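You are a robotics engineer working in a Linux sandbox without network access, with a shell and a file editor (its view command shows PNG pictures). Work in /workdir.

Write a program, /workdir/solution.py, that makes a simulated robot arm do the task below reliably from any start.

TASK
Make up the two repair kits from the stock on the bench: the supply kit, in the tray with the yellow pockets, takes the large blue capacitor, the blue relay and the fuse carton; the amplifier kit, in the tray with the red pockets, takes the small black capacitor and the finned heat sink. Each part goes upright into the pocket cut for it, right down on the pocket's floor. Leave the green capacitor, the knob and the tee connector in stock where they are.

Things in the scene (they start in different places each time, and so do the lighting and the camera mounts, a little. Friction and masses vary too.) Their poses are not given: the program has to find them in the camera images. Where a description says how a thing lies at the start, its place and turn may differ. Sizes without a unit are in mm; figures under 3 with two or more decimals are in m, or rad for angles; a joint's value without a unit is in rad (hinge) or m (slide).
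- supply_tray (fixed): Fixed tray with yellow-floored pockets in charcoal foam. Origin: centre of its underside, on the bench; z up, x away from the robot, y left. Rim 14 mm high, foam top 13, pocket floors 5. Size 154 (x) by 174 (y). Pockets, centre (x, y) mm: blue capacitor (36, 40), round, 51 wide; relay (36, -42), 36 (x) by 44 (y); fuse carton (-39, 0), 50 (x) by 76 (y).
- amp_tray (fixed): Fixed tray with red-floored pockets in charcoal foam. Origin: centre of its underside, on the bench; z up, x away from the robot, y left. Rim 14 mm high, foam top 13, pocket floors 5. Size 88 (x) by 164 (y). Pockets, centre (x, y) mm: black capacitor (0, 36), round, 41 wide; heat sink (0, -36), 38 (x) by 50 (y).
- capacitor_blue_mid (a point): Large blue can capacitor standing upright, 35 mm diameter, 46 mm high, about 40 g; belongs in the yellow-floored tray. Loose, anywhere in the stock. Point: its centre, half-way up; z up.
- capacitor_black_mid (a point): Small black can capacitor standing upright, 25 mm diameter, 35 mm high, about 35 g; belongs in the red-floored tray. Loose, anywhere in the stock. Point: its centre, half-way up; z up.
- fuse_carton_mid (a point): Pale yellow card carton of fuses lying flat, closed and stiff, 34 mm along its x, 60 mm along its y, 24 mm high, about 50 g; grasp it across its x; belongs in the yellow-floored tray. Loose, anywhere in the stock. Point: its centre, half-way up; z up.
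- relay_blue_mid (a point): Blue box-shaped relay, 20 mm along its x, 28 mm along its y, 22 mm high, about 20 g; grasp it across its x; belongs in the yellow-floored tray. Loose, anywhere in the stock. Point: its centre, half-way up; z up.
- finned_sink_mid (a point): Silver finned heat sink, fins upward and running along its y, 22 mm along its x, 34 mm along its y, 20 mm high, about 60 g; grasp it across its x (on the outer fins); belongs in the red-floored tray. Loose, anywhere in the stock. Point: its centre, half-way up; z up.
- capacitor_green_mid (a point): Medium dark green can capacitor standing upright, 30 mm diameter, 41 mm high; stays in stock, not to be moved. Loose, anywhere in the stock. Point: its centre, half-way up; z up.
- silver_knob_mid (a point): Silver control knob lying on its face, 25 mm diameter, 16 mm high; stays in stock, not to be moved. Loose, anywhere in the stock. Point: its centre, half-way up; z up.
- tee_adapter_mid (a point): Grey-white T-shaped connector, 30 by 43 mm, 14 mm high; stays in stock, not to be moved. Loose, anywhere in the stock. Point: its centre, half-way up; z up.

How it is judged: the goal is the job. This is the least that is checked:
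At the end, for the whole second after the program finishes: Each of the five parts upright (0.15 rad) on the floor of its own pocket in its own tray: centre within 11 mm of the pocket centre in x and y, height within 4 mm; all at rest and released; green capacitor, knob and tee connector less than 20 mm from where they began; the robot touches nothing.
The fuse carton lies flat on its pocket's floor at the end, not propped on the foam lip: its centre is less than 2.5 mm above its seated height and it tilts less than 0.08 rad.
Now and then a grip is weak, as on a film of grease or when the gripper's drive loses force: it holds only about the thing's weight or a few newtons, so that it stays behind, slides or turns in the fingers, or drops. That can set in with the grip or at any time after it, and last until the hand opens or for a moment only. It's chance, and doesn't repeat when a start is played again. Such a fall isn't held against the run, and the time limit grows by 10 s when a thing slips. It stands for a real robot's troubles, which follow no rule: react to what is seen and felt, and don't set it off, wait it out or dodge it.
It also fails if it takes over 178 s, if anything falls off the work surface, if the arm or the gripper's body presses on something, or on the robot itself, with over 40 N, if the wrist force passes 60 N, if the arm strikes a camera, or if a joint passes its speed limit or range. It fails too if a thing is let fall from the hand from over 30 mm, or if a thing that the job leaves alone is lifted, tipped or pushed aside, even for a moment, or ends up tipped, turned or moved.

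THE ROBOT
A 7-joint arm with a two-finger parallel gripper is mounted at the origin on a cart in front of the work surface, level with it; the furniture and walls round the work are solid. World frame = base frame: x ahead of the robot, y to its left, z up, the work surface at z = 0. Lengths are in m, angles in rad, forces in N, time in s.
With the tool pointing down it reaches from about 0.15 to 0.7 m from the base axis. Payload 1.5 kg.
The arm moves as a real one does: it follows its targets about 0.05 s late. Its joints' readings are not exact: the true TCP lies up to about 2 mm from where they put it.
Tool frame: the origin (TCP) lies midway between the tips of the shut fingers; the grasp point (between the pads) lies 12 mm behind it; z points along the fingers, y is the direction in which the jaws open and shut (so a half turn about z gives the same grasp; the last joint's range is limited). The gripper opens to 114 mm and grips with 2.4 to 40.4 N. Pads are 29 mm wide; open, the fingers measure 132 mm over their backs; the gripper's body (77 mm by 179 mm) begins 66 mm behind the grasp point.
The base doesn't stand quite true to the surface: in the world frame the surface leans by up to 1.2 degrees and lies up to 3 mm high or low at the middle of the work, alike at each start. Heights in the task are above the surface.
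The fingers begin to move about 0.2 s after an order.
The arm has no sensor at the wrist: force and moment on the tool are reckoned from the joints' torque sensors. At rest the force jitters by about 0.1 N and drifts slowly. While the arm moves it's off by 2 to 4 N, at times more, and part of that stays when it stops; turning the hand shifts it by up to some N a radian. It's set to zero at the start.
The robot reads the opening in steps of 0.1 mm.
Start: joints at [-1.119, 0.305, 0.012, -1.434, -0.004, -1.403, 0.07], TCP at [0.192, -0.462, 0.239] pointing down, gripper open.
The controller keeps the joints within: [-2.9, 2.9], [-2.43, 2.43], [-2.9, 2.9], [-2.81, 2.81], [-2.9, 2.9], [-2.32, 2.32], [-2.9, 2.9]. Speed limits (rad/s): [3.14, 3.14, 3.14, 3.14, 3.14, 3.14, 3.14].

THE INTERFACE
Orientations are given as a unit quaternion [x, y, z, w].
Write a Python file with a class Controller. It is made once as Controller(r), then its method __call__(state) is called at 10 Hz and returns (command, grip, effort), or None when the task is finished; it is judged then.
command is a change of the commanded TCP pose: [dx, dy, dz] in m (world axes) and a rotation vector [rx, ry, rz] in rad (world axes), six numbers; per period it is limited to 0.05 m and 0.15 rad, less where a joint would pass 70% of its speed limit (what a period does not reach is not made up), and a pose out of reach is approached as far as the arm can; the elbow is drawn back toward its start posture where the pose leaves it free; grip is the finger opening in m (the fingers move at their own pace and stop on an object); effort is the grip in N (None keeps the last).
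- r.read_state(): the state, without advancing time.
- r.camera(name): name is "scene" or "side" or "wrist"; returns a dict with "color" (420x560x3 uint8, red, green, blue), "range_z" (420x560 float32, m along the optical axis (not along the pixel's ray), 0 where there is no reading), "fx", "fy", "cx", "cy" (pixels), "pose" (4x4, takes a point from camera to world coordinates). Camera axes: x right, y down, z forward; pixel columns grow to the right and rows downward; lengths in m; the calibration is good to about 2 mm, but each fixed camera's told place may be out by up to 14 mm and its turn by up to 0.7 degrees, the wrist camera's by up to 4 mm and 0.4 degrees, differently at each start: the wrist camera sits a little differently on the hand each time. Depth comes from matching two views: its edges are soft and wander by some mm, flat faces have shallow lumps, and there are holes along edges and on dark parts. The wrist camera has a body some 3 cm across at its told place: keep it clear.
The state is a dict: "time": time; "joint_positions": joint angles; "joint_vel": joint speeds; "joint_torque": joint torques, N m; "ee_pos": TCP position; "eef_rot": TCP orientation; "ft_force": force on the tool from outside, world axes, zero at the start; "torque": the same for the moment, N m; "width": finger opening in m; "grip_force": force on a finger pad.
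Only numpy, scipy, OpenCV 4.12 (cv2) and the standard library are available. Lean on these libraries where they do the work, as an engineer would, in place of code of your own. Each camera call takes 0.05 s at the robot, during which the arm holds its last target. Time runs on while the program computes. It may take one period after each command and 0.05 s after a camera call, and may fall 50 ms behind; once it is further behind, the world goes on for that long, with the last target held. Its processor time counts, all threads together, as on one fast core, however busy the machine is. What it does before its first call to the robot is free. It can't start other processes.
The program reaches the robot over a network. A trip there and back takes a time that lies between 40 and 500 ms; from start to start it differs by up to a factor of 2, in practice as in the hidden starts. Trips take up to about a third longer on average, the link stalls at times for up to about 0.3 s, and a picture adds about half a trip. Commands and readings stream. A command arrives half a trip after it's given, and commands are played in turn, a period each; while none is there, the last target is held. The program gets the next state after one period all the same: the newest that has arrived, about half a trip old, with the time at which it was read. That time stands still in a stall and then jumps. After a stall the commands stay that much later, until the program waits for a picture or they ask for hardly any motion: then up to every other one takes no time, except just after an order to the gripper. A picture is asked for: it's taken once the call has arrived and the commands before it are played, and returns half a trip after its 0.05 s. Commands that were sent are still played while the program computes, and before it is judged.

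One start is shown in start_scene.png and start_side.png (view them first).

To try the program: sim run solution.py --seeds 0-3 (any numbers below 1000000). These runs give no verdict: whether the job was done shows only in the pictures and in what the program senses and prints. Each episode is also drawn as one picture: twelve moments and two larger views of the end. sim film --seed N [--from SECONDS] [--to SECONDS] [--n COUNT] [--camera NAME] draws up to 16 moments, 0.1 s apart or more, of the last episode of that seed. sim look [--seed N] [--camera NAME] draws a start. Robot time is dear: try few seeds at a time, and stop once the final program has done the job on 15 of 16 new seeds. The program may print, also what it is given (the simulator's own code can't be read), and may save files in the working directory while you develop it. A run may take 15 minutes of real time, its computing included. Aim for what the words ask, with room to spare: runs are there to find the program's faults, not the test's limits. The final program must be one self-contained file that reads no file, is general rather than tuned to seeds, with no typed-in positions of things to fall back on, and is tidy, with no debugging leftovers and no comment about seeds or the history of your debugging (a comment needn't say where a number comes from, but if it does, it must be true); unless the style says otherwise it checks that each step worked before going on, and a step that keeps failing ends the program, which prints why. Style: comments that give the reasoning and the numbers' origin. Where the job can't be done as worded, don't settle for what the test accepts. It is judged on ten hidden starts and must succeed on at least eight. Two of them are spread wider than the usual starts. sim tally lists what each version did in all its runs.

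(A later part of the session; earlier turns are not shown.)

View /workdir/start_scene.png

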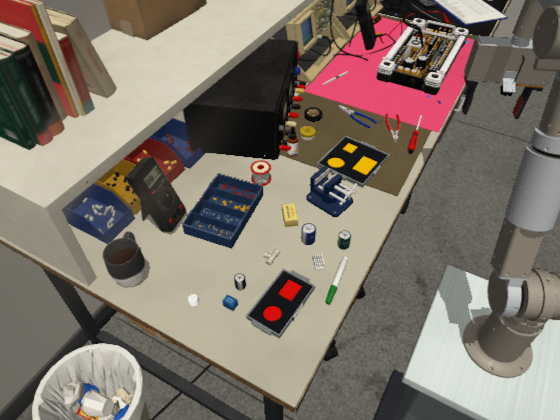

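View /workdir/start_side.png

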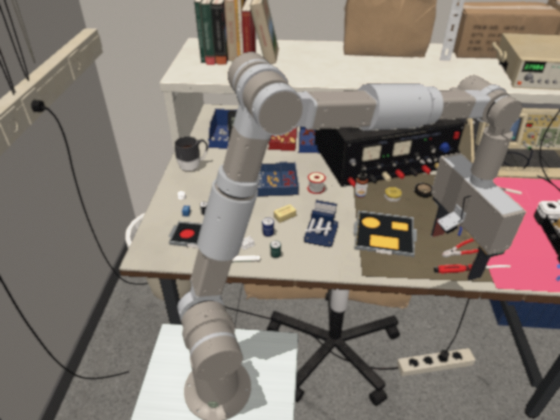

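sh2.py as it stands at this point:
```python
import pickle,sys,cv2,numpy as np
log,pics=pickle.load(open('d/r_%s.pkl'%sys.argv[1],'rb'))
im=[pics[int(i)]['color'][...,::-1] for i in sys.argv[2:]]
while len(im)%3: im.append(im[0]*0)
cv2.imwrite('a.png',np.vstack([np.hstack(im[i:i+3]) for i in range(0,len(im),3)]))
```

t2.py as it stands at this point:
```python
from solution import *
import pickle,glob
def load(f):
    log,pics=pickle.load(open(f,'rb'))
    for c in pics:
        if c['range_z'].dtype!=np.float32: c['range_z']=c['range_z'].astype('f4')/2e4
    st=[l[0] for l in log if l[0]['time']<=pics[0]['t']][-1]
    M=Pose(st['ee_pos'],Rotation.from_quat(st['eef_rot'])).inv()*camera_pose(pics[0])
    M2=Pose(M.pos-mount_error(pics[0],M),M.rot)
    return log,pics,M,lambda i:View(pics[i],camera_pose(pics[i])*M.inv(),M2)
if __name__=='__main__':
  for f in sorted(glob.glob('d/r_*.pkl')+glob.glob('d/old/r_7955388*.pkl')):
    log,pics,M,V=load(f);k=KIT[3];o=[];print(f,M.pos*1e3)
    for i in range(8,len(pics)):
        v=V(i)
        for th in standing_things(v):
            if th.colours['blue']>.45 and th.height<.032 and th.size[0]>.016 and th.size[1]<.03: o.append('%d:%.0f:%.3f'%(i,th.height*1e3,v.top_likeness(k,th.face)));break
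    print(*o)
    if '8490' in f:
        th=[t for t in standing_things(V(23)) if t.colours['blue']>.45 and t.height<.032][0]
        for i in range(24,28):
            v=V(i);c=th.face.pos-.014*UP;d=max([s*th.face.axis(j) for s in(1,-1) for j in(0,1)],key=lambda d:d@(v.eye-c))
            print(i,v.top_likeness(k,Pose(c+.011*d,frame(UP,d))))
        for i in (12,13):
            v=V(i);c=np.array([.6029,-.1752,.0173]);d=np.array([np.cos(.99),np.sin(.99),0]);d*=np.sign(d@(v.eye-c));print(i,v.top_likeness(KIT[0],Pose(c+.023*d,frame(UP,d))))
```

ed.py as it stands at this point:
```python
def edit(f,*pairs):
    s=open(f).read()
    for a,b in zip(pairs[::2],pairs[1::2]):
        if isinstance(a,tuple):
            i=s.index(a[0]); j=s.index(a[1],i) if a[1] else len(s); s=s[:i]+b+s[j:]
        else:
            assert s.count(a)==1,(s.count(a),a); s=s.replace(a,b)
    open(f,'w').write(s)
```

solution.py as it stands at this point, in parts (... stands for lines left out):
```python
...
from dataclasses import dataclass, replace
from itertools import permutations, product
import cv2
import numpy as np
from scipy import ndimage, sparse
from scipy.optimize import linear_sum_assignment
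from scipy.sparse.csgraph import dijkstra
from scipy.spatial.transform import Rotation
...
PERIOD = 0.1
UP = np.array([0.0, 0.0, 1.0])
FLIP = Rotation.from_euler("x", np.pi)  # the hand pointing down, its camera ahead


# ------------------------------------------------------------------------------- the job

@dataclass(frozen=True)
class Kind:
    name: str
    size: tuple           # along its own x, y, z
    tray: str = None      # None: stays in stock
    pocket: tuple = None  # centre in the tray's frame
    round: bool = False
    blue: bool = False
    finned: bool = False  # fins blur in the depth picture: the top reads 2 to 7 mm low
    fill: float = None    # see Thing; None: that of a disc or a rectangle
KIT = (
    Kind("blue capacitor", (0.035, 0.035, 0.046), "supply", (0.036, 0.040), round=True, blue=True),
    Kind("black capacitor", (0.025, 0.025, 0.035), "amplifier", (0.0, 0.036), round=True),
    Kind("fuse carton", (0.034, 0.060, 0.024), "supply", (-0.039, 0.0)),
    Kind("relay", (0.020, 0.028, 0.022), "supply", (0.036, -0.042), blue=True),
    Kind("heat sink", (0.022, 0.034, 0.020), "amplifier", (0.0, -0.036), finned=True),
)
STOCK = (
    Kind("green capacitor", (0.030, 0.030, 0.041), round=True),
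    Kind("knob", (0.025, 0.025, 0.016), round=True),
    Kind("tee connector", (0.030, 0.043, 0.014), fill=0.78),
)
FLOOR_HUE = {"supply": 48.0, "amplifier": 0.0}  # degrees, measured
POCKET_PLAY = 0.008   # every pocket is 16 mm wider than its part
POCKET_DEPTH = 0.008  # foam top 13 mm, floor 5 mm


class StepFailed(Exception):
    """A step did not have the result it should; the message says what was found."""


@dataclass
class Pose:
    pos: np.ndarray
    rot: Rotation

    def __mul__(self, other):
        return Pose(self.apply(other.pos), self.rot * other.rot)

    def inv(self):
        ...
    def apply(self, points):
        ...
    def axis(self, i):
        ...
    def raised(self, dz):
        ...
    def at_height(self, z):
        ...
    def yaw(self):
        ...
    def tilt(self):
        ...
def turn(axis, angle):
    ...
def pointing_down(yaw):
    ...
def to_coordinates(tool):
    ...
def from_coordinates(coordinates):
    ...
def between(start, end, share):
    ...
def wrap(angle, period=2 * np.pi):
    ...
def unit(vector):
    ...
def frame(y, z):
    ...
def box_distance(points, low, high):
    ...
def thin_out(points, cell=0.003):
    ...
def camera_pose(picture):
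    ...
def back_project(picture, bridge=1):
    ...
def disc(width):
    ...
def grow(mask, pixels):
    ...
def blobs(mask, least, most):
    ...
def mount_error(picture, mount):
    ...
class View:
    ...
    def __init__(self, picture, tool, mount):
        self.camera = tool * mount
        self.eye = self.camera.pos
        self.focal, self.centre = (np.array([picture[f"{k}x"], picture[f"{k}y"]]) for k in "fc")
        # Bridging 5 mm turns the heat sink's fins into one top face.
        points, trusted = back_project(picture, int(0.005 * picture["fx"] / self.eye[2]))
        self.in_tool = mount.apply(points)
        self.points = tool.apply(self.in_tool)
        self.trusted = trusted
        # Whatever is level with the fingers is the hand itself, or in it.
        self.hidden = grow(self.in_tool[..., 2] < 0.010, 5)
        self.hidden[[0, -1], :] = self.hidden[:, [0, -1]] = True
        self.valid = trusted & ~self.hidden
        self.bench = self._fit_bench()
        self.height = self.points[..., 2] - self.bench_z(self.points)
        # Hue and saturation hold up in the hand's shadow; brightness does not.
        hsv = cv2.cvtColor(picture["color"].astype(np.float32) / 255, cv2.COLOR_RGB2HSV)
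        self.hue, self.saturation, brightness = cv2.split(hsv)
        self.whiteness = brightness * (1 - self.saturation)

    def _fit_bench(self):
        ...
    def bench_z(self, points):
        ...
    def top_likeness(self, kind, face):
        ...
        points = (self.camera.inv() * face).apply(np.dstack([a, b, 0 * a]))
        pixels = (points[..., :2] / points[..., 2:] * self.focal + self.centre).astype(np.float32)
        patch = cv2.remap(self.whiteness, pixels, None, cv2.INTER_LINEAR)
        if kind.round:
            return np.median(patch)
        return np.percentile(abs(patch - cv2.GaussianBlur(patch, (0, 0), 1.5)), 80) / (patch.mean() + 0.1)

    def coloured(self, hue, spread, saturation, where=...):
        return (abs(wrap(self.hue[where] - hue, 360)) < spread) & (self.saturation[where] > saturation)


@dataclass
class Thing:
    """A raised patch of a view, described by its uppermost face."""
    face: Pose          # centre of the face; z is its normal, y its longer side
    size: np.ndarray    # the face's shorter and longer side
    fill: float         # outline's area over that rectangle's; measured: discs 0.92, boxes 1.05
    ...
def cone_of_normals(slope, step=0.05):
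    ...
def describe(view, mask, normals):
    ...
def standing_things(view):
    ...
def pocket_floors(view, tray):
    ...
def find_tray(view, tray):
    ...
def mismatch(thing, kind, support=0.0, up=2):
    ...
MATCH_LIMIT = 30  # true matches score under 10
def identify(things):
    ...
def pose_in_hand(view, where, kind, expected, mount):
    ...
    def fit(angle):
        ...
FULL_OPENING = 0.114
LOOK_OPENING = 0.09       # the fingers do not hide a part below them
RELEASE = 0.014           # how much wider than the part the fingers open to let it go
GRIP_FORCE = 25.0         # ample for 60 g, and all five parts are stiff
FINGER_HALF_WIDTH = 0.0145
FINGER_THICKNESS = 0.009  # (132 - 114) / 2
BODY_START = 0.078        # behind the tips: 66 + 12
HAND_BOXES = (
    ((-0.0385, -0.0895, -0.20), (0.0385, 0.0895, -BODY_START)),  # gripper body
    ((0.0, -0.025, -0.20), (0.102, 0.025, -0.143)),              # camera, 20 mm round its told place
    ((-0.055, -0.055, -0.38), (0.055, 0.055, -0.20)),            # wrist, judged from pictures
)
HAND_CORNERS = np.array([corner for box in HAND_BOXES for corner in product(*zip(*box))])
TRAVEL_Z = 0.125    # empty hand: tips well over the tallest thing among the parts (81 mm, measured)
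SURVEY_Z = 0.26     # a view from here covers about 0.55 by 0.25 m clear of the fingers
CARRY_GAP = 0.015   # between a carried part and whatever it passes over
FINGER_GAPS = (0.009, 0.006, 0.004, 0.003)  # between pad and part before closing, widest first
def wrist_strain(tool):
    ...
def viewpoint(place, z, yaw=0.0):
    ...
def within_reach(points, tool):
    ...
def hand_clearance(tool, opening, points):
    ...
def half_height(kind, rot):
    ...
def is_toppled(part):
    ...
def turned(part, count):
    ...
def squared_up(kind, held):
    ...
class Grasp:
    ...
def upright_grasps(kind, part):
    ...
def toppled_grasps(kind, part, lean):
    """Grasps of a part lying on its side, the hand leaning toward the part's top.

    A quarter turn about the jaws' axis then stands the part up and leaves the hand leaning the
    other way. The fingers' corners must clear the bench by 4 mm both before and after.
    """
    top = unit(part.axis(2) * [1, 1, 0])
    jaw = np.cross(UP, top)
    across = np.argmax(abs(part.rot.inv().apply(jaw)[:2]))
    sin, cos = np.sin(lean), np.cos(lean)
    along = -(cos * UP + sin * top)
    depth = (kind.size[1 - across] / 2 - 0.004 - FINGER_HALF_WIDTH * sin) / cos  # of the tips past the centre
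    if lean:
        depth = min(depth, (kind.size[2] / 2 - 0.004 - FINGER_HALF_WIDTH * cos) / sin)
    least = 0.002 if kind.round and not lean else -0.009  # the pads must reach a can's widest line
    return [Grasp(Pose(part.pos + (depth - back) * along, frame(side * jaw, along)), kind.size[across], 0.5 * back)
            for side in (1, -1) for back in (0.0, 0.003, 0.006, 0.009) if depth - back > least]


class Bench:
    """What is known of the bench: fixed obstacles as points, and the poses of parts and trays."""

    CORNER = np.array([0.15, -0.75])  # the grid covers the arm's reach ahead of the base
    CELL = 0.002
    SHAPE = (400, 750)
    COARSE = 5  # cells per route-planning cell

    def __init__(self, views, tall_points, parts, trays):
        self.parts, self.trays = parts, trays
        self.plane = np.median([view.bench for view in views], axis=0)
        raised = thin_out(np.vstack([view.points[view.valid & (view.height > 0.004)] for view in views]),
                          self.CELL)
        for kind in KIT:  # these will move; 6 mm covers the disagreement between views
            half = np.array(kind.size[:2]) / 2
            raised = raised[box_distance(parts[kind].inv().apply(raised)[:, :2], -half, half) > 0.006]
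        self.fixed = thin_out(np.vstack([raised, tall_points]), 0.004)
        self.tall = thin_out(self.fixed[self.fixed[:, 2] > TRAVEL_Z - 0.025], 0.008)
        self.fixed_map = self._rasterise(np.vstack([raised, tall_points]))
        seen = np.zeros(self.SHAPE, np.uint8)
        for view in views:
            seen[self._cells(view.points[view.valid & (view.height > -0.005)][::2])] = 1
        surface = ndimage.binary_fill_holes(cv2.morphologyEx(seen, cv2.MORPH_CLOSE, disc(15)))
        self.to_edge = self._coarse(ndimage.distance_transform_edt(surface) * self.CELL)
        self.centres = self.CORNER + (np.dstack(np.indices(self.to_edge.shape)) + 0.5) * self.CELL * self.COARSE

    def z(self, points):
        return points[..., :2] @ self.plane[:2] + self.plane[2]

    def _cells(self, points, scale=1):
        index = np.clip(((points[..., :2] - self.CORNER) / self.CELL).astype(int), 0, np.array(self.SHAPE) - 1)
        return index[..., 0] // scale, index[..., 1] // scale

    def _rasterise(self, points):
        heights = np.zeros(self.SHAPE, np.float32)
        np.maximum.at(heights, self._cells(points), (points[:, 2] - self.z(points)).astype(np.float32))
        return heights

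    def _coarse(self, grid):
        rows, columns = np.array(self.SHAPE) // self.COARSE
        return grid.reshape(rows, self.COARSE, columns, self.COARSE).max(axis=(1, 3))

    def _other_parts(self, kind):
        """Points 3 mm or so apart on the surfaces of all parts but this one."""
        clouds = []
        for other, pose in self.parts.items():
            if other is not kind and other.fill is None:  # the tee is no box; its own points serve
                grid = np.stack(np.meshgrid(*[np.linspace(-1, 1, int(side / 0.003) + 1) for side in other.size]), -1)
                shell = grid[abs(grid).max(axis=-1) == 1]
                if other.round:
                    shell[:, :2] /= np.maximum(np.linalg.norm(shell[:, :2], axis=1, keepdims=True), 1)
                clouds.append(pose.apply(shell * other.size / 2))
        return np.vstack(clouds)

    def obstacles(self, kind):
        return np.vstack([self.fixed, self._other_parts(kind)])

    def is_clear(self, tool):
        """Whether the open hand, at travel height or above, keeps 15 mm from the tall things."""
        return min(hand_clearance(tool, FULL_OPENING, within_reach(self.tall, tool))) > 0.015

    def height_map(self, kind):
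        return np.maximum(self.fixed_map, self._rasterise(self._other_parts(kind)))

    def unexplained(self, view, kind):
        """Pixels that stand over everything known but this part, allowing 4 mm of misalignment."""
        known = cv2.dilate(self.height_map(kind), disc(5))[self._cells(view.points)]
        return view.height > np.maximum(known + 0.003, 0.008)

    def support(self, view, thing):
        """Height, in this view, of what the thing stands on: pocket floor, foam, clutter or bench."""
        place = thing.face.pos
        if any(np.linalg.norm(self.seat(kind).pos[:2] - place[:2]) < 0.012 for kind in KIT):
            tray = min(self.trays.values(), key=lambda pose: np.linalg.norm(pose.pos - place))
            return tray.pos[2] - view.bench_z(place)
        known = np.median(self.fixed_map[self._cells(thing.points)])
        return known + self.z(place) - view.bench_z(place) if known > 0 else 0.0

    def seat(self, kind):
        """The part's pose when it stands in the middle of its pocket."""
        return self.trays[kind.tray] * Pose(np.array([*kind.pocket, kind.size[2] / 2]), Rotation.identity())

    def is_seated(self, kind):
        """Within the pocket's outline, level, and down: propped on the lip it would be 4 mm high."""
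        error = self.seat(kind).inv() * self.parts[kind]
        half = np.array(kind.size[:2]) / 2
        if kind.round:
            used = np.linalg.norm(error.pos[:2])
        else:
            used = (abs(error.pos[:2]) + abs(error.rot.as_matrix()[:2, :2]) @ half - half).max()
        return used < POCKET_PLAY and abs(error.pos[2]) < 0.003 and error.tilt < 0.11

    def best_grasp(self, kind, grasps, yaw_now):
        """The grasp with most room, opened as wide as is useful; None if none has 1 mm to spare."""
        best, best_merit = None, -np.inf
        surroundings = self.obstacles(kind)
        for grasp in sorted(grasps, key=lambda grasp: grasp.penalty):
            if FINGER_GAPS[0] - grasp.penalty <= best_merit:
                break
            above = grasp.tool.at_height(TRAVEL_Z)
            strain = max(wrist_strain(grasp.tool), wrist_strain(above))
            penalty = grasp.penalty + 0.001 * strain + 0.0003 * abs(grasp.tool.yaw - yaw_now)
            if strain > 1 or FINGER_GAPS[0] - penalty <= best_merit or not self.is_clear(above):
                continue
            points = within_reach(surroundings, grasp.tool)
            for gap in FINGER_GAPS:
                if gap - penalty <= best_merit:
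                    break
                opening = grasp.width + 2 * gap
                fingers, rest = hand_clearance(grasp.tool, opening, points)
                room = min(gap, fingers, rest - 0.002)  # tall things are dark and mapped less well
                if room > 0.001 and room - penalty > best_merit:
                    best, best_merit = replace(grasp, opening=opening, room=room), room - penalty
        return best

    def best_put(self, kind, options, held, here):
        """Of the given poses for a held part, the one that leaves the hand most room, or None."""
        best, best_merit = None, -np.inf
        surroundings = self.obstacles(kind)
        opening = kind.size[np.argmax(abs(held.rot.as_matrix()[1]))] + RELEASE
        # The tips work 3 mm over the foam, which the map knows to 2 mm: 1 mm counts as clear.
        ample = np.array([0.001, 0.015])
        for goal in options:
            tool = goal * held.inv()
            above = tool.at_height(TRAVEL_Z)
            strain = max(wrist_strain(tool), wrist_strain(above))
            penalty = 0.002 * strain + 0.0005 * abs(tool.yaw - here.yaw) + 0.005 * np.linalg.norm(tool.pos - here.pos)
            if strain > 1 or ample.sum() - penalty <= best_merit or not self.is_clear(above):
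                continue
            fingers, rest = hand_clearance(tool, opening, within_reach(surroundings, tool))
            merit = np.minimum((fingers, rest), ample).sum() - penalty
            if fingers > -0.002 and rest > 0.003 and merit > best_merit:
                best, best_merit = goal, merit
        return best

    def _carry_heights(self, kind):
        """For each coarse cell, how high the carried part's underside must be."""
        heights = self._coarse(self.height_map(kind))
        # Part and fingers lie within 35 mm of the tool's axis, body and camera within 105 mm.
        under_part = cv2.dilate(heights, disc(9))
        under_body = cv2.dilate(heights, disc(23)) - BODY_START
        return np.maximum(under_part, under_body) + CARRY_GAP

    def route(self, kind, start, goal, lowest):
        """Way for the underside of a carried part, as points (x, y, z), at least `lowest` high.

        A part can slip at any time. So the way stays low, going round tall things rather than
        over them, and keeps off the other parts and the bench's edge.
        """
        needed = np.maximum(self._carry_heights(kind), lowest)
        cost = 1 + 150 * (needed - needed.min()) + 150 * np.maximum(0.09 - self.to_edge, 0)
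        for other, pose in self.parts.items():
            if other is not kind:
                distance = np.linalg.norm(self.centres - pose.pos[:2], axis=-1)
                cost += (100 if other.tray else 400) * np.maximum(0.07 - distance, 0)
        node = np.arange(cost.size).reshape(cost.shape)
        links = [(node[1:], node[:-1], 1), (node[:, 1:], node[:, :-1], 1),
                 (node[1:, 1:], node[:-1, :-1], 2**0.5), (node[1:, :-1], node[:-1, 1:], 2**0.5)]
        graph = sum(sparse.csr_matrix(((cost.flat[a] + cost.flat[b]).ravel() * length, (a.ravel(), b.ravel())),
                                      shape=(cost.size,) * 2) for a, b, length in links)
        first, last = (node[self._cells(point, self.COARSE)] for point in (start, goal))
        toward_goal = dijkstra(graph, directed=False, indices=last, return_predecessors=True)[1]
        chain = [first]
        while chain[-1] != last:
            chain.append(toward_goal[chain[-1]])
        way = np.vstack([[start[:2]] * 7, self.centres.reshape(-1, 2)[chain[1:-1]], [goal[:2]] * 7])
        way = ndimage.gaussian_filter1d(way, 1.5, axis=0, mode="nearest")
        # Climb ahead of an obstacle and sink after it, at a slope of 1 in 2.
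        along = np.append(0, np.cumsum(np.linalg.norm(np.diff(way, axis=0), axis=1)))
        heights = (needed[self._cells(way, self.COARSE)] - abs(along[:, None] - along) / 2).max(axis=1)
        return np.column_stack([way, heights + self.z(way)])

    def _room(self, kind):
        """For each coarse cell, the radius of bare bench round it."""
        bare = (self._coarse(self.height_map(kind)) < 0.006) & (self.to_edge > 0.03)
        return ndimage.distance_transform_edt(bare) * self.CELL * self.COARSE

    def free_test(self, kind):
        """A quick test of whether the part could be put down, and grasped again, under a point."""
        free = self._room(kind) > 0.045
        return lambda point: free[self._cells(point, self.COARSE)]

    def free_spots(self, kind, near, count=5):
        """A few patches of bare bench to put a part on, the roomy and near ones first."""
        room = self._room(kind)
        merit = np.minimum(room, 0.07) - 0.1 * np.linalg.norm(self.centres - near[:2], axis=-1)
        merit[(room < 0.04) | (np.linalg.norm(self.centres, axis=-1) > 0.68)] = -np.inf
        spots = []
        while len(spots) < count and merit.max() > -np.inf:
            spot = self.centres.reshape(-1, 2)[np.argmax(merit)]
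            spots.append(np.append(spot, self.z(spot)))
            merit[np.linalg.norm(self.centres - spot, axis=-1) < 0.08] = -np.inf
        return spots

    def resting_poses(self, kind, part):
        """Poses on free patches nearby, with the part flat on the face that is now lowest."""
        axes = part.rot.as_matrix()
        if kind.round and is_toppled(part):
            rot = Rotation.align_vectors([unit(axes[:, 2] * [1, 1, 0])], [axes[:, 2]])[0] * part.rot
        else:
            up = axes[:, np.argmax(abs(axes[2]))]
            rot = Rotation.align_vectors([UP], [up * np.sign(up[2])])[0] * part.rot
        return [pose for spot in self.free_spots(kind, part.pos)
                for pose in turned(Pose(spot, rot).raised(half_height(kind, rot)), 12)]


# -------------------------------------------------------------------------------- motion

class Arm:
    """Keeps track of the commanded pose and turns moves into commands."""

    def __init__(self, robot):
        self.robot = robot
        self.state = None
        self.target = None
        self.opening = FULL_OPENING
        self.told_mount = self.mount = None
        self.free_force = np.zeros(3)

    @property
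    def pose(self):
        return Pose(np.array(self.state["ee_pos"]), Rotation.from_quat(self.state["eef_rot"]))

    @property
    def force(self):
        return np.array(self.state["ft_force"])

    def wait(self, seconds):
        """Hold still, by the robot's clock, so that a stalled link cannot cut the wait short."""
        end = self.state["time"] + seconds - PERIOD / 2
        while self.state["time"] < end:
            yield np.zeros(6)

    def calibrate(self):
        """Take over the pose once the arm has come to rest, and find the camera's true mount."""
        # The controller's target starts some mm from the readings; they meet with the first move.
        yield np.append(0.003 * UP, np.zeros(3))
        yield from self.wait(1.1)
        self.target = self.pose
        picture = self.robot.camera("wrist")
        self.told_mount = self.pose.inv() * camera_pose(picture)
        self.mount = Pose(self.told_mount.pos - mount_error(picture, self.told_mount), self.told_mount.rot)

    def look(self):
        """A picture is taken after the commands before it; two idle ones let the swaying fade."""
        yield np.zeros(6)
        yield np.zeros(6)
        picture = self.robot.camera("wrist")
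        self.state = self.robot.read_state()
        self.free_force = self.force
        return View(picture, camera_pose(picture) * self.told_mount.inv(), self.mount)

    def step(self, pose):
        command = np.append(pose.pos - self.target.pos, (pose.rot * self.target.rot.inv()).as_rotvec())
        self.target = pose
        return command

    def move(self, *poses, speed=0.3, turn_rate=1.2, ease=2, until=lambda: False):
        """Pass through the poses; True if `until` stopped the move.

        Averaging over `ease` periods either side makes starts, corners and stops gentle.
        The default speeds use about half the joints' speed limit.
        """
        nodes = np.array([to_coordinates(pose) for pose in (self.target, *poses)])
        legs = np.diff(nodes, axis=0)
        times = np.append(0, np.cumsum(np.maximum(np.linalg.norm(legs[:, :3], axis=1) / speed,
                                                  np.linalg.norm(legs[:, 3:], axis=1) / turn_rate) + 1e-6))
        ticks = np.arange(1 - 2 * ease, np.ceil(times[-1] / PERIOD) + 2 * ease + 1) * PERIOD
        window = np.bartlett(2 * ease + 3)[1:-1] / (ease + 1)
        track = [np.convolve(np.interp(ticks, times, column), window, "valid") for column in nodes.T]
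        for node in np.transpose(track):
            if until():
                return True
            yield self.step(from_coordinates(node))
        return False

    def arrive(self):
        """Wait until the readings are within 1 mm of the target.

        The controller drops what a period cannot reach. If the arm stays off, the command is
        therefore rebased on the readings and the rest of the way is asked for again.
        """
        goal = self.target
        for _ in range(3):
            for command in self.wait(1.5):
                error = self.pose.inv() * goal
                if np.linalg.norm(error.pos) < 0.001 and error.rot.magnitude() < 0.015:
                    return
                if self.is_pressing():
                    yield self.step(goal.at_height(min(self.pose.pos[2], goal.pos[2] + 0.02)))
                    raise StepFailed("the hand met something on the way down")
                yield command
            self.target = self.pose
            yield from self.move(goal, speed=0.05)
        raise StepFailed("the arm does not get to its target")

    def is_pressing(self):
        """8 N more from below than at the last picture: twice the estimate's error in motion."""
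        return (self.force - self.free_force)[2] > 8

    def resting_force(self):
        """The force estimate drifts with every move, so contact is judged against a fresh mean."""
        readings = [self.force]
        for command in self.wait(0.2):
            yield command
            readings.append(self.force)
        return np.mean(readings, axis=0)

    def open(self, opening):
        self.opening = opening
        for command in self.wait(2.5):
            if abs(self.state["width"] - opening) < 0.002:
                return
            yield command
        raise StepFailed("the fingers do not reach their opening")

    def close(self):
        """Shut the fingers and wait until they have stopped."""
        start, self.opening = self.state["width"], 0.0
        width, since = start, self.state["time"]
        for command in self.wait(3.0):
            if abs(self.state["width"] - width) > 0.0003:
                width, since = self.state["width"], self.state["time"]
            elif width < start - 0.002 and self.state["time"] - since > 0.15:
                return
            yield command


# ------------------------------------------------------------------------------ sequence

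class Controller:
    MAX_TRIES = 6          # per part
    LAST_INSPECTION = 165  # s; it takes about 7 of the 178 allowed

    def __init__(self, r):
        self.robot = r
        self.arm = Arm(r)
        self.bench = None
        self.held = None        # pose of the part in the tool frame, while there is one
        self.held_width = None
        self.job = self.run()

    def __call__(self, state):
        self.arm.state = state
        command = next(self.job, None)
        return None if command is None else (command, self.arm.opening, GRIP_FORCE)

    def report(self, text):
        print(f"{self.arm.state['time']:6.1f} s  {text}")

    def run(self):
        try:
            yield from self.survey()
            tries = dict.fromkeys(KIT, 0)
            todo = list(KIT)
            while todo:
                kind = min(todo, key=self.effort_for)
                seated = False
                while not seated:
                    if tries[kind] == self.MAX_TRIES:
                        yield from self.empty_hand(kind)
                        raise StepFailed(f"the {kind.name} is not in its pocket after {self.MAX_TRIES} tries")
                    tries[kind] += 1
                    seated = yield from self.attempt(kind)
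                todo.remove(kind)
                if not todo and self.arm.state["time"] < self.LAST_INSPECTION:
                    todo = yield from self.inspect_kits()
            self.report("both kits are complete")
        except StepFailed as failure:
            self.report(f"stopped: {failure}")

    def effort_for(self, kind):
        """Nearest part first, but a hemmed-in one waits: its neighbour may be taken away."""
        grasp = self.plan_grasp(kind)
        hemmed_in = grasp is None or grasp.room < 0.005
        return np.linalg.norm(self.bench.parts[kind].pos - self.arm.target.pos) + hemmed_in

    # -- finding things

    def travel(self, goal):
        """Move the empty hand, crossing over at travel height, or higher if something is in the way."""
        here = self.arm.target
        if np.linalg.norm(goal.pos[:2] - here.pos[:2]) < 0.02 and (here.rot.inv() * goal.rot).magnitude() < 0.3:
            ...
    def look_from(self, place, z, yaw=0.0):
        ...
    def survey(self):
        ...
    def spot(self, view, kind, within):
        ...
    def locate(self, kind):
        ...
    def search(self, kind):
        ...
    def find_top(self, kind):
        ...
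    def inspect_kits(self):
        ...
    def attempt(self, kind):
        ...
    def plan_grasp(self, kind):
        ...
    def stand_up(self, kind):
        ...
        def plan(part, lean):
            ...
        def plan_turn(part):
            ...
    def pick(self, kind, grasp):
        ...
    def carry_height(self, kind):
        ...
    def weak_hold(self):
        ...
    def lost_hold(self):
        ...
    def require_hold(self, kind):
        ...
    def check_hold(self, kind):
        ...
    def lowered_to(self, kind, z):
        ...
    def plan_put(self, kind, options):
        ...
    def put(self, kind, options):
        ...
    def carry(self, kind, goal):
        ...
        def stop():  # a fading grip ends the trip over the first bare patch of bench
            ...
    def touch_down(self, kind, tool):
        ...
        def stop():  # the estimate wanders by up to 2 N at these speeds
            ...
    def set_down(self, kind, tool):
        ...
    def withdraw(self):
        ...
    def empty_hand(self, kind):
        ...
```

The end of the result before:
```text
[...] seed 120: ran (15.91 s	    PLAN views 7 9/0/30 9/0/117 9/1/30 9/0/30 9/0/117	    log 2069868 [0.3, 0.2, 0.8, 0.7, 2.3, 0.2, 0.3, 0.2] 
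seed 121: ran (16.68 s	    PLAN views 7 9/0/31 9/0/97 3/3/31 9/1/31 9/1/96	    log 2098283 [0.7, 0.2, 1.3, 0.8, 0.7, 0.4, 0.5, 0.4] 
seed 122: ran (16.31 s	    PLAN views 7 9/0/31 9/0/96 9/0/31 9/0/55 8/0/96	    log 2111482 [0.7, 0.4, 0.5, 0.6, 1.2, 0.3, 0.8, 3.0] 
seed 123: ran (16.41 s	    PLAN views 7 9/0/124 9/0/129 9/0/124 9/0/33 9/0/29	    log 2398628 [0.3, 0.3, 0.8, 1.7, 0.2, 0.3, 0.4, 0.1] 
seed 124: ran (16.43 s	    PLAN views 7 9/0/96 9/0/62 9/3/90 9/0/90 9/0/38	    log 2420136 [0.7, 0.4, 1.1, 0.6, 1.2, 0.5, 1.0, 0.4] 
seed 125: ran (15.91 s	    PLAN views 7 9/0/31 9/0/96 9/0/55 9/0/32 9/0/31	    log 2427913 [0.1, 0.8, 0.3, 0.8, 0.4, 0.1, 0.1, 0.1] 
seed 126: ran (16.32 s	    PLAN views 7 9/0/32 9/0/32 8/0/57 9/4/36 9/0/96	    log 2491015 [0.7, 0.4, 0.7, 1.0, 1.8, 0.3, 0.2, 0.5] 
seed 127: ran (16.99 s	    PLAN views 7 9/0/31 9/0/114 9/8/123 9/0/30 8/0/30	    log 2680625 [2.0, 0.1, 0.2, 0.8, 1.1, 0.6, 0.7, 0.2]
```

```bash
cd /workdir; for i in 1856109 1012028 2098283 2680625; do head -1 d/r_$i.txt; done; python3 - <<'E'
import glob,re,numpy as np
P=np.array([eval(x) for f in glob.glob('d/r_*.txt')+glob.glob('d/old/r_*.txt') for x in re.findall(r"', (\[.*?\])",open(f).readline())])
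print(P.min(0),P.max(0),np.hypot(*P[:,:2].T).max()); print(P[P[:,1]<-160][:,:2].tolist()); print(P[P[:,0]<390][:,:2].tolist())
E
python3 sh2.py 1856109 2 3 4 8 9 18
```

View /workdir/a.png

```text
  32.3 survey [0.2, 0.1, 0.6, 0.6, 0.5, 0.2, 0.1, 0.1] 19 [('blue ca', [548.0, -109.0, 23.0]), ('black c', [441.0, 66.0, 18.0]), ('fuse ca', [614.0, -237.0, 13.0]), ('relay', [641.0, 148.0, 12.0]), ('heat si', [475.0, 13.0, 10.0]), ('green c', [430.0, -61.0, 20.0]), ('knob', [504.0, -48.0, 8.0]), ('tee con', [691.0, 129.0, 9.0])] [[514.2, 182.7, 6.5], [537.6, -422.2, 3.9]]
  14.0 survey [0.3, 0.5, 0.8, 0.4, 2.1, 0.2, 0.4, 0.4] 9 [('blue ca', [480.0, -100.0, 21.0]), ('black c', [665.0, 235.0, 19.0]), ('fuse ca', [408.0, 124.0, 12.0]), ('relay', [591.0, -135.0, 12.0]), ('heat si', [621.0, 200.0, 12.0]), ('green c', [546.0, 4.0, 20.0]), ('knob', [553.0, 80.0, 9.0]), ('tee con', [420.0, -90.0, 6.0])] [[493.7, -417.9, 3.0], [517.3, 226.5, 6.3]]
  14.8 survey [0.7, 0.2, 1.3, 0.8, 0.7, 0.4, 0.5, 0.4] 9 [('blue ca', [541.0, 68.0, 24.0]), ('black c', [526.0, -41.0, 18.0]), ('fuse ca', [448.0, 50.0, 12.0]), ('relay', [696.0, 139.0, 13.0]), ('heat si', [602.0, -135.0, 11.0]), ('green c', [451.0, -41.0, 20.0]), ('knob', [454.0, 113.0, 9.0]), ('tee con', [406.0, -126.0, 6.0])] [[497.0, -375.8, 3.6], [563.4, 218.4, 6.9]]
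  15.0 survey [2.0, 0.1, 0.2, 0.8, 1.1, 0.6, 0.7, 0.2] 9 [('blue ca', [614.0, 189.0, 23.0]), ('black c', [542.0, -130.0, 17.0]), ('fuse ca', [631.0, -233.0, 12.0]), ('relay', [527.0, 91.0, 10.0]), ('heat si', [507.0, -27.0, 10.0]), ('green c', [680.0, 222.0, 22.0]), ('knob', [429.0, -87.0, 7.0]), ('tee con', [474.0, 61.0, 6.0])] [[486.5, -377.7, 1.6], [418.6, 212.7, 4.8]]
[ 343. -237.    4.] [706. 287.  26.] 732.7673573515676
[[626.0, -190.0], [639.0, -196.0], [614.0, -237.0], [385.0, -179.0], [631.0, -233.0], [365.0, -225.0], [607.0, -191.0], [633.0, -226.0], [598.0, -209.0], [633.0, -226.0], [594.0, -168.0]]
[[354.0, 132.0], [385.0, -179.0], [365.0, -225.0], [388.0, -131.0], [388.0, 169.0], [343.0, -119.0]]
```

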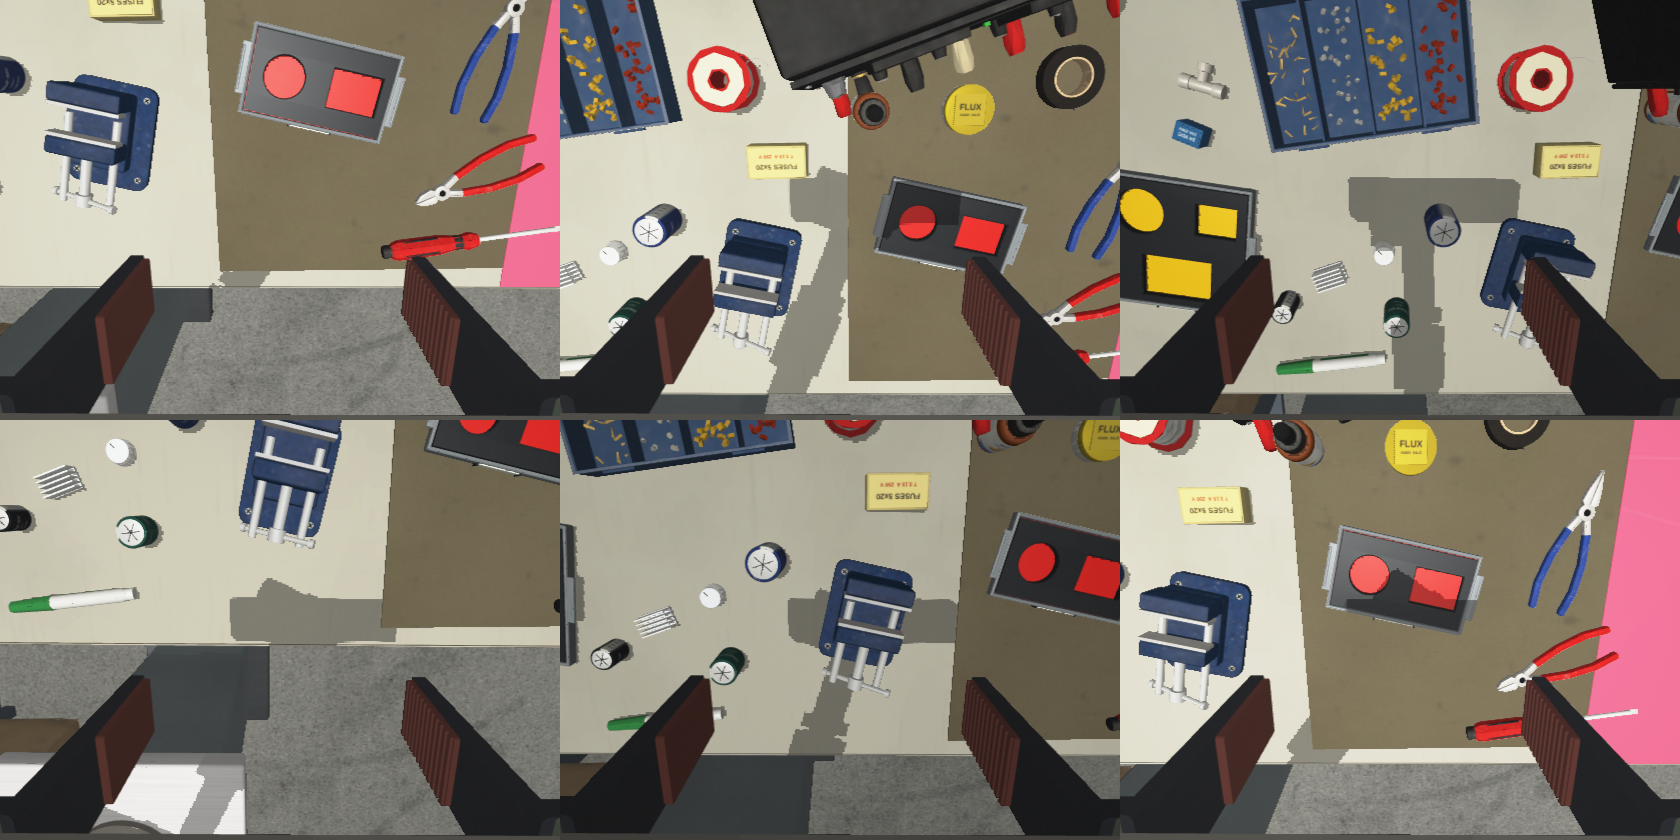

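```bash
cd /workdir; cat > t4.py <<'E'
from t2 import *
o=[]
for f in sorted(glob.glob('d/r_*.pkl')):
    log,pics,M,V=load(f);vs=[V(i) for i in range(2,9)];s=''
    for t in FLOOR_HUE:
        p=[x.pos for v in vs if (x:=find_tray(v,t))]; s+='%d(%.1f)'%(len(p),np.ptp(p,axis=0).max()*1e3 if p else 0)
    o.append(s)
print(*o)
E
python3 t4.py; python3 - <<'E'
from ed import edit
edit('part1.py',
('    def coloured(self','\n\n@dataclass\nclass Thing'),
'''    def coloured(self, hue, spread, saturation, where=...):
        """Pixels of this hue. Saturation holds up in the hand's shadow, chroma under glare."""
        vivid = (self.saturation[where] > saturation) | (self.chroma[where] > saturation / 2)
        return vivid & (abs(wrap(self.hue[where] - hue, 360)) < spread)
''',
"        # Hue and saturation hold up in the hand's shadow; brightness does not.\n","",
"        self.whiteness = brightness * (1 - self.saturation)\n","        self.chroma = brightness * self.saturation\n        self.whiteness = brightness - self.chroma\n")
edit('part3.py',
('        """Nearest part first','    # -- finding'),
'''        """Nearest part first. One that is hemmed in, or must be carried high, waits for the bench to clear."""
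        place = self.bench.parts[kind].pos
        grasp = self.plan_grasp(kind)
        hemmed_in = grasp is None or grasp.room < 0.005
        peak = self.bench.route(kind, place, self.bench.seat(kind).pos, CARRY_GAP)[:, 2].max()
        return np.linalg.norm(place - self.arm.target.pos) + hemmed_in + 5 * peak

''')
E
cat part1.py part2.py part3.py > solution.py; python3 t4.py; sed -n '/^class Controller/,$p' solution.py
```

```text
3(1.6)1(0.0) 1(0.0)2(0.9) 3(1.1)2(0.6) 2(1.2)1(0.0) 1(0.0)3(1.3) 1(0.0)3(0.8) 3(1.3)1(0.0) 3(1.2)2(0.5) 2(0.7)2(0.7) 2(0.6)3(1.1) 1(0.0)3(0.9) 2(1.4)2(1.4) 2(0.8)1(0.0) 1(0.0)3(2.1) 2(1.7)0(0.0) 2(1.0)2(1.2) 1(0.0)3(1.0) 1(0.0)2(1.6) 1(0.0)3(1.1) 2(0.3)3(1.3) 2(1.2)2(1.5) 2(0.9)2(1.1) 3(1.4)2(1.5) 1(0.0)2(0.8) 2(1.3)1(0.0) 2(1.1)3(2.0) 2(0.9)3(1.9) 3(1.4)2(1.2)
3(1.6)1(0.0) 1(0.0)2(0.9) 3(1.1)2(0.6) 2(1.2)1(0.0) 1(0.0)3(1.3) 1(0.0)3(0.8) 3(1.3)1(0.0) 3(1.2)2(0.5) 2(0.7)2(0.7) 2(0.6)3(1.1) 1(0.0)3(0.9) 2(1.4)2(1.4) 2(0.8)1(0.0) 1(0.0)3(2.1) 2(1.7)1(0.0) 2(1.0)2(1.2) 1(0.0)3(1.0) 1(0.0)2(1.6) 1(0.0)3(1.1) 2(0.3)3(1.3) 2(1.2)2(1.5) 2(0.9)2(1.1) 3(1.4)2(1.5) 1(0.0)2(0.8) 2(1.3)1(0.0) 2(1.1)3(2.0) 2(0.9)3(1.9) 3(1.4)2(1.2)
class Controller:
    MAX_TRIES = 6          # per part
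    LAST_INSPECTION = 165  # s; it takes about 7 of the 178 allowed

    def __init__(self, r):
        self.robot = r
        self.arm = Arm(r)
        self.bench = None
        self.held = None        # pose of the part in the tool frame, while there is one
        self.held_width = None
        self.job = self.run()

    def __call__(self, state):
        self.arm.state = state
        command = next(self.job, None)
        return None if command is None else (command, self.arm.opening, GRIP_FORCE)

    def report(self, text):
        print(f"{self.arm.state['time']:6.1f} s  {text}")

    def run(self):
        try:
            yield from self.survey()
            tries = dict.fromkeys(KIT, 0)
            todo = list(KIT)
            while todo:
                kind = min(todo, key=self.effort_for)
                seated = False
                while not seated:
                    if tries[kind] == self.MAX_TRIES:
                        yield from self.empty_hand(kind)
                        raise StepFailed(f"the {kind.name} is not in its pocket after {self.MAX_TRIES} tries")
                    tries[kind] += 1
                    seated = yield from self.attempt(kind)
                todo.remove(kind)
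                if not todo and self.arm.state["time"] < self.LAST_INSPECTION:
                    todo = yield from self.inspect_kits()
            self.report("both kits are complete")
        except StepFailed as failure:
            self.report(f"stopped: {failure}")

    def effort_for(self, kind):
        """Nearest part first. One that is hemmed in, or must be carried high, waits for the bench to clear."""
        place = self.bench.parts[kind].pos
        grasp = self.plan_grasp(kind)
        hemmed_in = grasp is None or grasp.room < 0.005
        peak = self.bench.route(kind, place, self.bench.seat(kind).pos, CARRY_GAP)[:, 2].max()
        return np.linalg.norm(place - self.arm.target.pos) + hemmed_in + 5 * peak

    # -- finding things

    def travel(self, goal):
        """Move the empty hand, crossing over at travel height, or higher if something is in the way."""
        here = self.arm.target
        if np.linalg.norm(goal.pos[:2] - here.pos[:2]) < 0.02 and (here.rot.inv() * goal.rot).magnitude() < 0.3:
            yield from self.arm.move(goal)
            return
        for z in (TRAVEL_Z, 0.21, SURVEY_Z):
            start, end = (pose.at_height(max(pose.pos[2], z)) for pose in (here, goal))
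            if all(self.bench.is_clear(between(start, end, share)) for share in np.linspace(0.1, 0.9, 9)):
                yield from self.arm.move(start, end, goal)
                return
        # Height does not help near the shelf: draw back toward the base and turn there.
        inner = [Pose(pose.pos * [0.8, 0.8, 1], pose.rot) for pose in (start, end)]
        yield from self.arm.move(inner[0].at_height(max(here.pos[2], TRAVEL_Z)), *inner, goal)

    def look_from(self, place, z, yaw=0.0):
        """Take a view from over a place, drawn back toward the base as far as tall things require."""
        for scale in np.arange(1.0, 0.6, -0.02):
            pose = viewpoint(np.multiply(place[:2], scale), z, yaw)
            if self.bench.is_clear(pose):
                yield from self.travel(pose)
                return (yield from self.arm.look())
        raise StepFailed("there is no room for the hand to look there")

    def survey(self):
        """Sweep the bench within reach, adding views in between while anything is missing."""
        yield from self.arm.calibrate()
        # The sweep passes below the top of the furniture behind the work; the scene camera adds it.
        scene = self.robot.camera("scene")
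        points, trusted = back_project(scene)
        points = camera_pose(scene).apply(points[~grow(~trusted, 1)])
        tall = points[(abs(points[:, 0] - 0.8) < 0.15) & (abs(points[:, 2] - 0.28) < 0.16)]

        views, things, trays = [], [], {}
        sweep = [(0.45, -0.38), (0.60, -0.30), (0.60, -0.06), (0.61, 0.18), (0.42, 0.20), (0.40, 0.0), (0.37, -0.20)]
        extra = [(0.51, -0.18), (0.51, 0.06), (0.66, 0.05), (0.62, 0.28), (0.51, 0.30), (0.34, 0.30),
                 (0.34, 0.10), (0.35, -0.38), (0.42, -0.52), (0.53, -0.42)]
        for place in sweep + extra:
            yield from self.arm.move(viewpoint(place, SURVEY_Z))
            view = yield from self.arm.look()
            views.append(view)
            things += standing_things(view)
            for tray in FLOOR_HUE:
                if pose := find_tray(view, tray):
                    trays.setdefault(tray, []).append(pose)
            found = identify(things)
            missing = [kind.name for kind in KIT if kind not in found]
            missing += [f"{tray} tray" for tray in FLOOR_HUE if tray not in trays]
            if len(views) >= len(sweep) and not missing and all(kind in found for kind in STOCK):
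                break
        if missing:
            raise StepFailed("not found: " + ", ".join(missing))
        parts = {kind: thing.face.raised(kind.size[2] / 2 - thing.height) for kind, thing in found.items()}
        trays = {tray: Pose(np.mean([pose.pos for pose in poses], axis=0),
                            Rotation.concatenate([pose.rot for pose in poses]).mean())
                 for tray, poses in trays.items()}
        self.bench = Bench(views, tall, parts, trays)

    def spot(self, view, kind, within):
        """Update the part's pose from this view; False if it is not seen near its last place."""
        border = grow(view.hidden, 1)
        fits = []
        for mask in blobs(self.bench.unexplained(view, kind) & ~view.hidden, 150, 30000):
            away = np.linalg.norm(view.points[mask].mean(axis=0)[:2] - self.bench.parts[kind].pos[:2])
            if away > within or (mask & border).sum() > 10:
                continue
            if thing := describe(view, mask, cone_of_normals(0.7)):
                if kind.finned and thing.face.tilt < 0.25:  # within the fins' noise: take it as level
                    thing = describe(view, mask, UP[None])
                support = self.bench.support(view, thing) if thing.face.tilt < 0.1 else None
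                # Upright is likeliest, unless the print is missing (measured: blank 0.01, print 0.05 up).
                blank = not (kind.round or kind.finned) and view.top_likeness(kind, thing.face) < 0.02
                doubt = {2: 0, 0: 4} if kind.round else {2: 10 * blank, 0: 4, 1: 4}
                fits += [(mismatch(thing, kind, support, up) + doubt[up], up, thing, support) for up in doubt]
        cost, up, thing, support = min(fits, key=lambda fit: fit[0], default=(np.inf,) * 4)
        if cost > MATCH_LIMIT:
            return False
        face = thing.face
        if kind.finned and up == 2 and support is not None:
            face = face.raised(support + kind.size[2] - thing.height)
        rot = face.rot
        if up != 2:  # toppled; which way its top points is left to find_top
            upright, beside = kind.size[2], kind.size[1 - up]
            top = face.axis(1 if upright > beside else 0)
            rot = frame(face.axis(2) if up == 1 else np.cross(top, face.axis(2)), top)
        self.bench.parts[kind] = Pose(face.pos - face.axis(2) * kind.size[up] / 2, rot)
        return True

    def locate(self, kind):
        """Look at the part from right above; if it is not there, search round about."""
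        for _ in range(3):
            place = self.bench.parts[kind].pos
            grasp = None if is_toppled(self.bench.parts[kind]) else self.plan_grasp(kind)
            self.arm.opening = LOOK_OPENING
            view = yield from self.look_from(place, TRAVEL_Z, grasp.tool.yaw if grasp else 0.0)
            if not self.spot(view, kind, within=0.15):
                yield from self.search(kind)
            elif np.linalg.norm(self.bench.parts[kind].pos[:2] - place[:2]) < 0.04:
                return
        raise StepFailed("it cannot be made out from close by")

    def search(self, kind):
        place = self.bench.parts[kind].pos
        self.arm.opening = FULL_OPENING
        for shift in ((0.0, 0.0), (0.12, 0.0), (0.0, 0.18), (-0.12, 0.0), (0.0, -0.18)):
            view = yield from self.look_from(place[:2] + shift, SURVEY_Z)
            if self.spot(view, kind, within=0.5):
                return
        raise StepFailed("it is not to be seen")

    def find_top(self, kind):
        """Look at a toppled part from the sides. Its top is the marked face: vent, print or fins."""
        part = self.bench.parts[kind]
        up = np.argmax(abs(part.rot.as_matrix()[2, :2]))
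        square = abs(kind.size[1 - up] - kind.size[2]) < 0.004
        scored = []
        self.arm.opening = FULL_OPENING
        for pose in turned(part, 4 if square else 2):
            # With the camera 0.15 m to the side, the face is near the picture's left or right edge.
            top = unit(pose.axis(2) * [1, 1, 0])
            yaw = wrap(np.arctan2(top[1], top[0]) + np.pi / 2, np.pi)
            place = part.pos + 0.15 * top - turn("z", yaw).apply([0.04, 0, 0])
            view = yield from self.look_from(place, TRAVEL_Z, yaw)
            face = Pose(pose.apply(kind.size[2] / 2 * UP), pose.rot)
            scored.append((view.top_likeness(kind, face), pose))
        self.bench.parts[kind] = max(scored, key=lambda score: score[0])[1]

    def inspect_kits(self):
        """Look over both trays once more; returns the parts that are not seated."""
        faulty = []
        self.arm.opening = FULL_OPENING
        here = self.arm.target.pos
        for tray, pose in sorted(self.bench.trays.items(), key=lambda item: np.linalg.norm(item[1].pos - here)):
            view = yield from self.look_from(pose.pos - [0.02, 0, 0], 0.15)  # all of it ahead of the fingers
            faulty += [kind for kind in KIT
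                       if kind.tray == tray and not (self.spot(view, kind, 0.03) and self.bench.is_seated(kind))]
        return faulty

    # -- one part

    def attempt(self, kind):
        """One try at getting the part into its pocket; True if it is seen seated there."""
        bench = self.bench
        try:
            yield from self.empty_hand(kind)
            yield from self.locate(kind)
            if is_toppled(bench.parts[kind]):
                yield from self.stand_up(kind)
            if not bench.is_seated(kind):
                yield from self.pick(kind, self.plan_grasp(kind))
                yield from self.put(kind, turned(bench.seat(kind), 24 if kind.round else 2))
                view = yield from self.arm.look()
                if not (self.spot(view, kind, 0.05) and bench.is_seated(kind)):
                    raise StepFailed("it is not seen seated in its pocket")
            self.report(f"{kind.name}: seated")
            return True
        except StepFailed as failure:
            self.report(f"{kind.name}: {failure}")
            return False

    def plan_grasp(self, kind):
        return self.bench.best_grasp(kind, upright_grasps(kind, self.bench.parts[kind]), self.arm.target.yaw)

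    def stand_up(self, kind):
        """Stand a toppled part on a free patch of the bench."""
        bench = self.bench
        standing = bench.resting_poses(kind, Pose(bench.parts[kind].pos, Rotation.identity()))

        def plan(part, lean):
            return bench.best_grasp(kind, toppled_grasps(kind, part, lean), self.arm.target.yaw)

        def plan_turn(part):
            """A grasp with half the quarter turn in it, give or take, that also allows the put."""
            grasps = [grasp for lean in (0.79, 0.61, 0.96) if (grasp := plan(part, lean))]
            for grasp in sorted(grasps, key=lambda grasp: grasp.room < 0.004):
                if bench.best_put(kind, standing, squared_up(kind, grasp.tool.inv() * part), grasp.tool):
                    return grasp
            return None

        self.report(f"{kind.name}: toppled, standing it up")
        yield from self.find_top(kind)
        grasp = plan_turn(bench.parts[kind])
        if grasp is None:
            # The hand cannot lean that way here: first lay the part down where it can.
            options = [pose for pose in bench.resting_poses(kind, bench.parts[kind])
                       if (later := plan(pose, 0.79)) and later.room > 0.006 and wrist_strain(later.tool) < 0.9]
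            yield from self.pick(kind, plan(bench.parts[kind], 0.0))
            yield from self.put(kind, options)
            top = bench.parts[kind].axis(2)
            yield from self.locate(kind)
            if not is_toppled(bench.parts[kind]):
                return
            bench.parts[kind] = max(turned(bench.parts[kind], 4), key=lambda pose: pose.axis(2) @ top)
            grasp = plan_turn(bench.parts[kind])
        yield from self.pick(kind, grasp)
        yield from self.put(kind, standing)
        yield from self.locate(kind)
        if is_toppled(bench.parts[kind]):
            raise StepFailed("it is still not upright")

    def pick(self, kind, grasp):
        """Grasp the part, lift it to carrying height and see that it has come along."""
        if grasp is None:
            raise StepFailed("there is no room for the hand to grasp it")
        arm = self.arm
        part = self.bench.parts[kind]
        arm.opening = grasp.opening
        yield from self.travel(grasp.tool.at_height(TRAVEL_Z))
        yield from arm.open(grasp.opening)
        # Slowly for the last stretch, on which a finger could land on the part or a neighbour.
        top = part.pos[2] + half_height(kind, part.rot)
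        yield from arm.move(grasp.tool.at_height(top + 0.012), speed=0.15, ease=3)
        yield from arm.arrive()
        if (yield from arm.move(grasp.tool, speed=0.05, until=arm.is_pressing)):
            raise StepFailed("the fingers met something on the way down")
        yield from arm.close()
        self.held_width = arm.state["width"]
        if abs(self.held_width - grasp.width) > 0.004:
            raise StepFailed(f"the fingers closed to {1000 * self.held_width:.0f} mm")
        self.held = grasped = squared_up(kind, grasp.tool.inv() * part)
        yield from arm.move(grasp.tool.raised(self.carry_height(kind)), speed=0.06, ease=3)
        yield from self.check_hold(kind)
        slip = grasped.inv() * self.held
        weak = self.weak_hold()
        if weak or np.linalg.norm(slip.pos) > 0.007 or slip.rot.magnitude() > 0.5:
            yield from self.set_down(kind, self.lowered_to(kind, part.pos[2] - half_height(kind, part.rot)))
            raise StepFailed("the grip is weak" if weak else "it slid in the fingers on lifting")

    def carry_height(self, kind):
        """As low as lets the part end up 5 mm clear of the fingertips, should it slide out."""
        part = self.arm.target * self.held
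        covered = part.pos[2] + half_height(kind, part.rot) - self.arm.target.pos[2]
        return max(covered + 0.005, CARRY_GAP)

    def weak_hold(self):
        return self.arm.state["grip_force"] < 0.8 * GRIP_FORCE  # a sound grip reads within 2 %

    def lost_hold(self):
        return self.arm.state["width"] < self.held_width - 0.006

    def require_hold(self, kind):
        if self.lost_hold():
            self.bench.parts[kind] = (self.arm.pose * self.held).at_height(kind.size[2] / 2)
            self.held = None
            raise StepFailed("it slipped out of the fingers")

    def check_hold(self, kind):
        view = yield from self.arm.look()
        self.require_hold(kind)
        held = pose_in_hand(view, self.bench.unexplained(view, kind), kind, self.held, self.arm.mount)
        if held is None:
            raise StepFailed("it is not seen between the fingers")
        self.held = held

    def lowered_to(self, kind, z):
        """Tool pose, straight below the present one, that has the held part's lowest point at z."""
        part = self.arm.target * self.held
        return self.arm.target.raised(z + half_height(kind, part.rot) - part.pos[2])

    def plan_put(self, kind, options):
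        return self.bench.best_put(kind, options, self.held, self.arm.target)

    def put(self, kind, options):
        """Carry the held part to the best of the poses, and set it down there."""
        goal = self.plan_put(kind, options)
        if goal:
            yield from self.carry(kind, goal)
            yield from self.check_hold(kind)
        if not (goal and self.plan_put(kind, [goal])):
            raise StepFailed("as it lies in the fingers, the hand has no room to put it down")
        yield from self.set_down(kind, goal * self.held.inv())

    def carry(self, kind, goal):
        """Take the held part to just over `goal`, turning it on the way."""
        arm = self.arm
        way = self.bench.route(kind, (arm.target * self.held).pos, goal.pos, self.carry_height(kind))
        along = np.append(0, np.cumsum(np.linalg.norm(np.diff(way, axis=0), axis=1) + 1e-6))
        poses = []
        for point, share in zip(way, along / along[-1]):
            rot = between(arm.target, goal * self.held.inv(), share).rot * self.held.rot
            poses.append(Pose(point, rot).raised(half_height(kind, rot)) * self.held.inv())
        is_free = self.bench.free_test(kind)

        def stop():  # a fading grip ends the trip over the first bare patch of bench
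            return self.lost_hold() or (self.weak_hold() and is_free(arm.target.pos))

        # Slowly, so that a part that slips out does not tumble far.
        if (yield from arm.move(*poses, speed=0.16, turn_rate=1.0, ease=3, until=stop)):
            yield from arm.wait(0.3)  # if it has already gone, the fingers need this long to shut
            yield from self.check_hold(kind)
            yield from self.set_down(kind, self.lowered_to(kind, self.bench.z(arm.target.pos)))
            raise StepFailed("the grip faded on the way")

    def touch_down(self, kind, tool):
        """Lower the part until it bears on something, which should be when the hand is at `tool`."""
        arm = self.arm
        over_lip = tool.raised(min(POCKET_DEPTH + 0.004, arm.target.pos[2] - tool.pos[2]))
        yield from arm.move(over_lip, speed=0.06, until=self.lost_hold)
        self.require_hold(kind)
        yield from arm.arrive()
        rest = yield from arm.resting_force()

        def stop():  # the estimate wanders by up to 2 N at these speeds
            return (arm.force - rest)[2] > 3.5 or self.lost_hold()

        # The arm gives 3 to 10 N/mm and readings come about 0.35 s late: 6 mm/s keeps the touch light.
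        yield from arm.move(tool.raised(0.001), speed=0.015, ease=1, until=stop)
        for _ in range(3):
            yield from arm.move(tool.raised(-0.004), speed=0.006, ease=0, until=stop)
            if ((yield from arm.resting_force()) - rest)[2] > 2.5 or self.lost_hold():
                break
        self.require_hold(kind)

    def set_down(self, kind, tool):
        yield from self.touch_down(kind, tool)
        self.bench.parts[kind] = self.arm.pose * self.held
        self.held = None
        # Take the load off, or the tips would spring down onto the foam as they open.
        yield self.arm.step(self.arm.target.at_height(self.arm.pose.pos[2]))
        yield from self.withdraw()

    def withdraw(self):
        """Open just a little and rise. A brisk start would swing the fingers 5 mm sideways."""
        arm = self.arm
        yield from arm.open(arm.opening or arm.state["width"] + RELEASE)
        for command in arm.move(arm.target.at_height(TRAVEL_Z), speed=0.13, ease=5):
            if arm.target.pos[2] > 0.09:
                arm.opening = LOOK_OPENING
            yield command
        yield from arm.open(LOOK_OPENING)

    def empty_hand(self, kind):
        """After a failed step: put down what is still held, and get back to travel height."""
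        if self.held and not self.lost_hold():
            part = self.arm.target * self.held
            options = self.bench.resting_poses(kind, part)
            if not self.plan_put(kind, options):  # then as it hangs
                options = [Pose(spot, part.rot).raised(half_height(kind, part.rot))
                           for spot in self.bench.free_spots(kind, part.pos)]
            yield from self.put(kind, options)
        elif self.arm.target.pos[2] < TRAVEL_Z - 0.001:
            yield from self.withdraw()
        self.held = None
```

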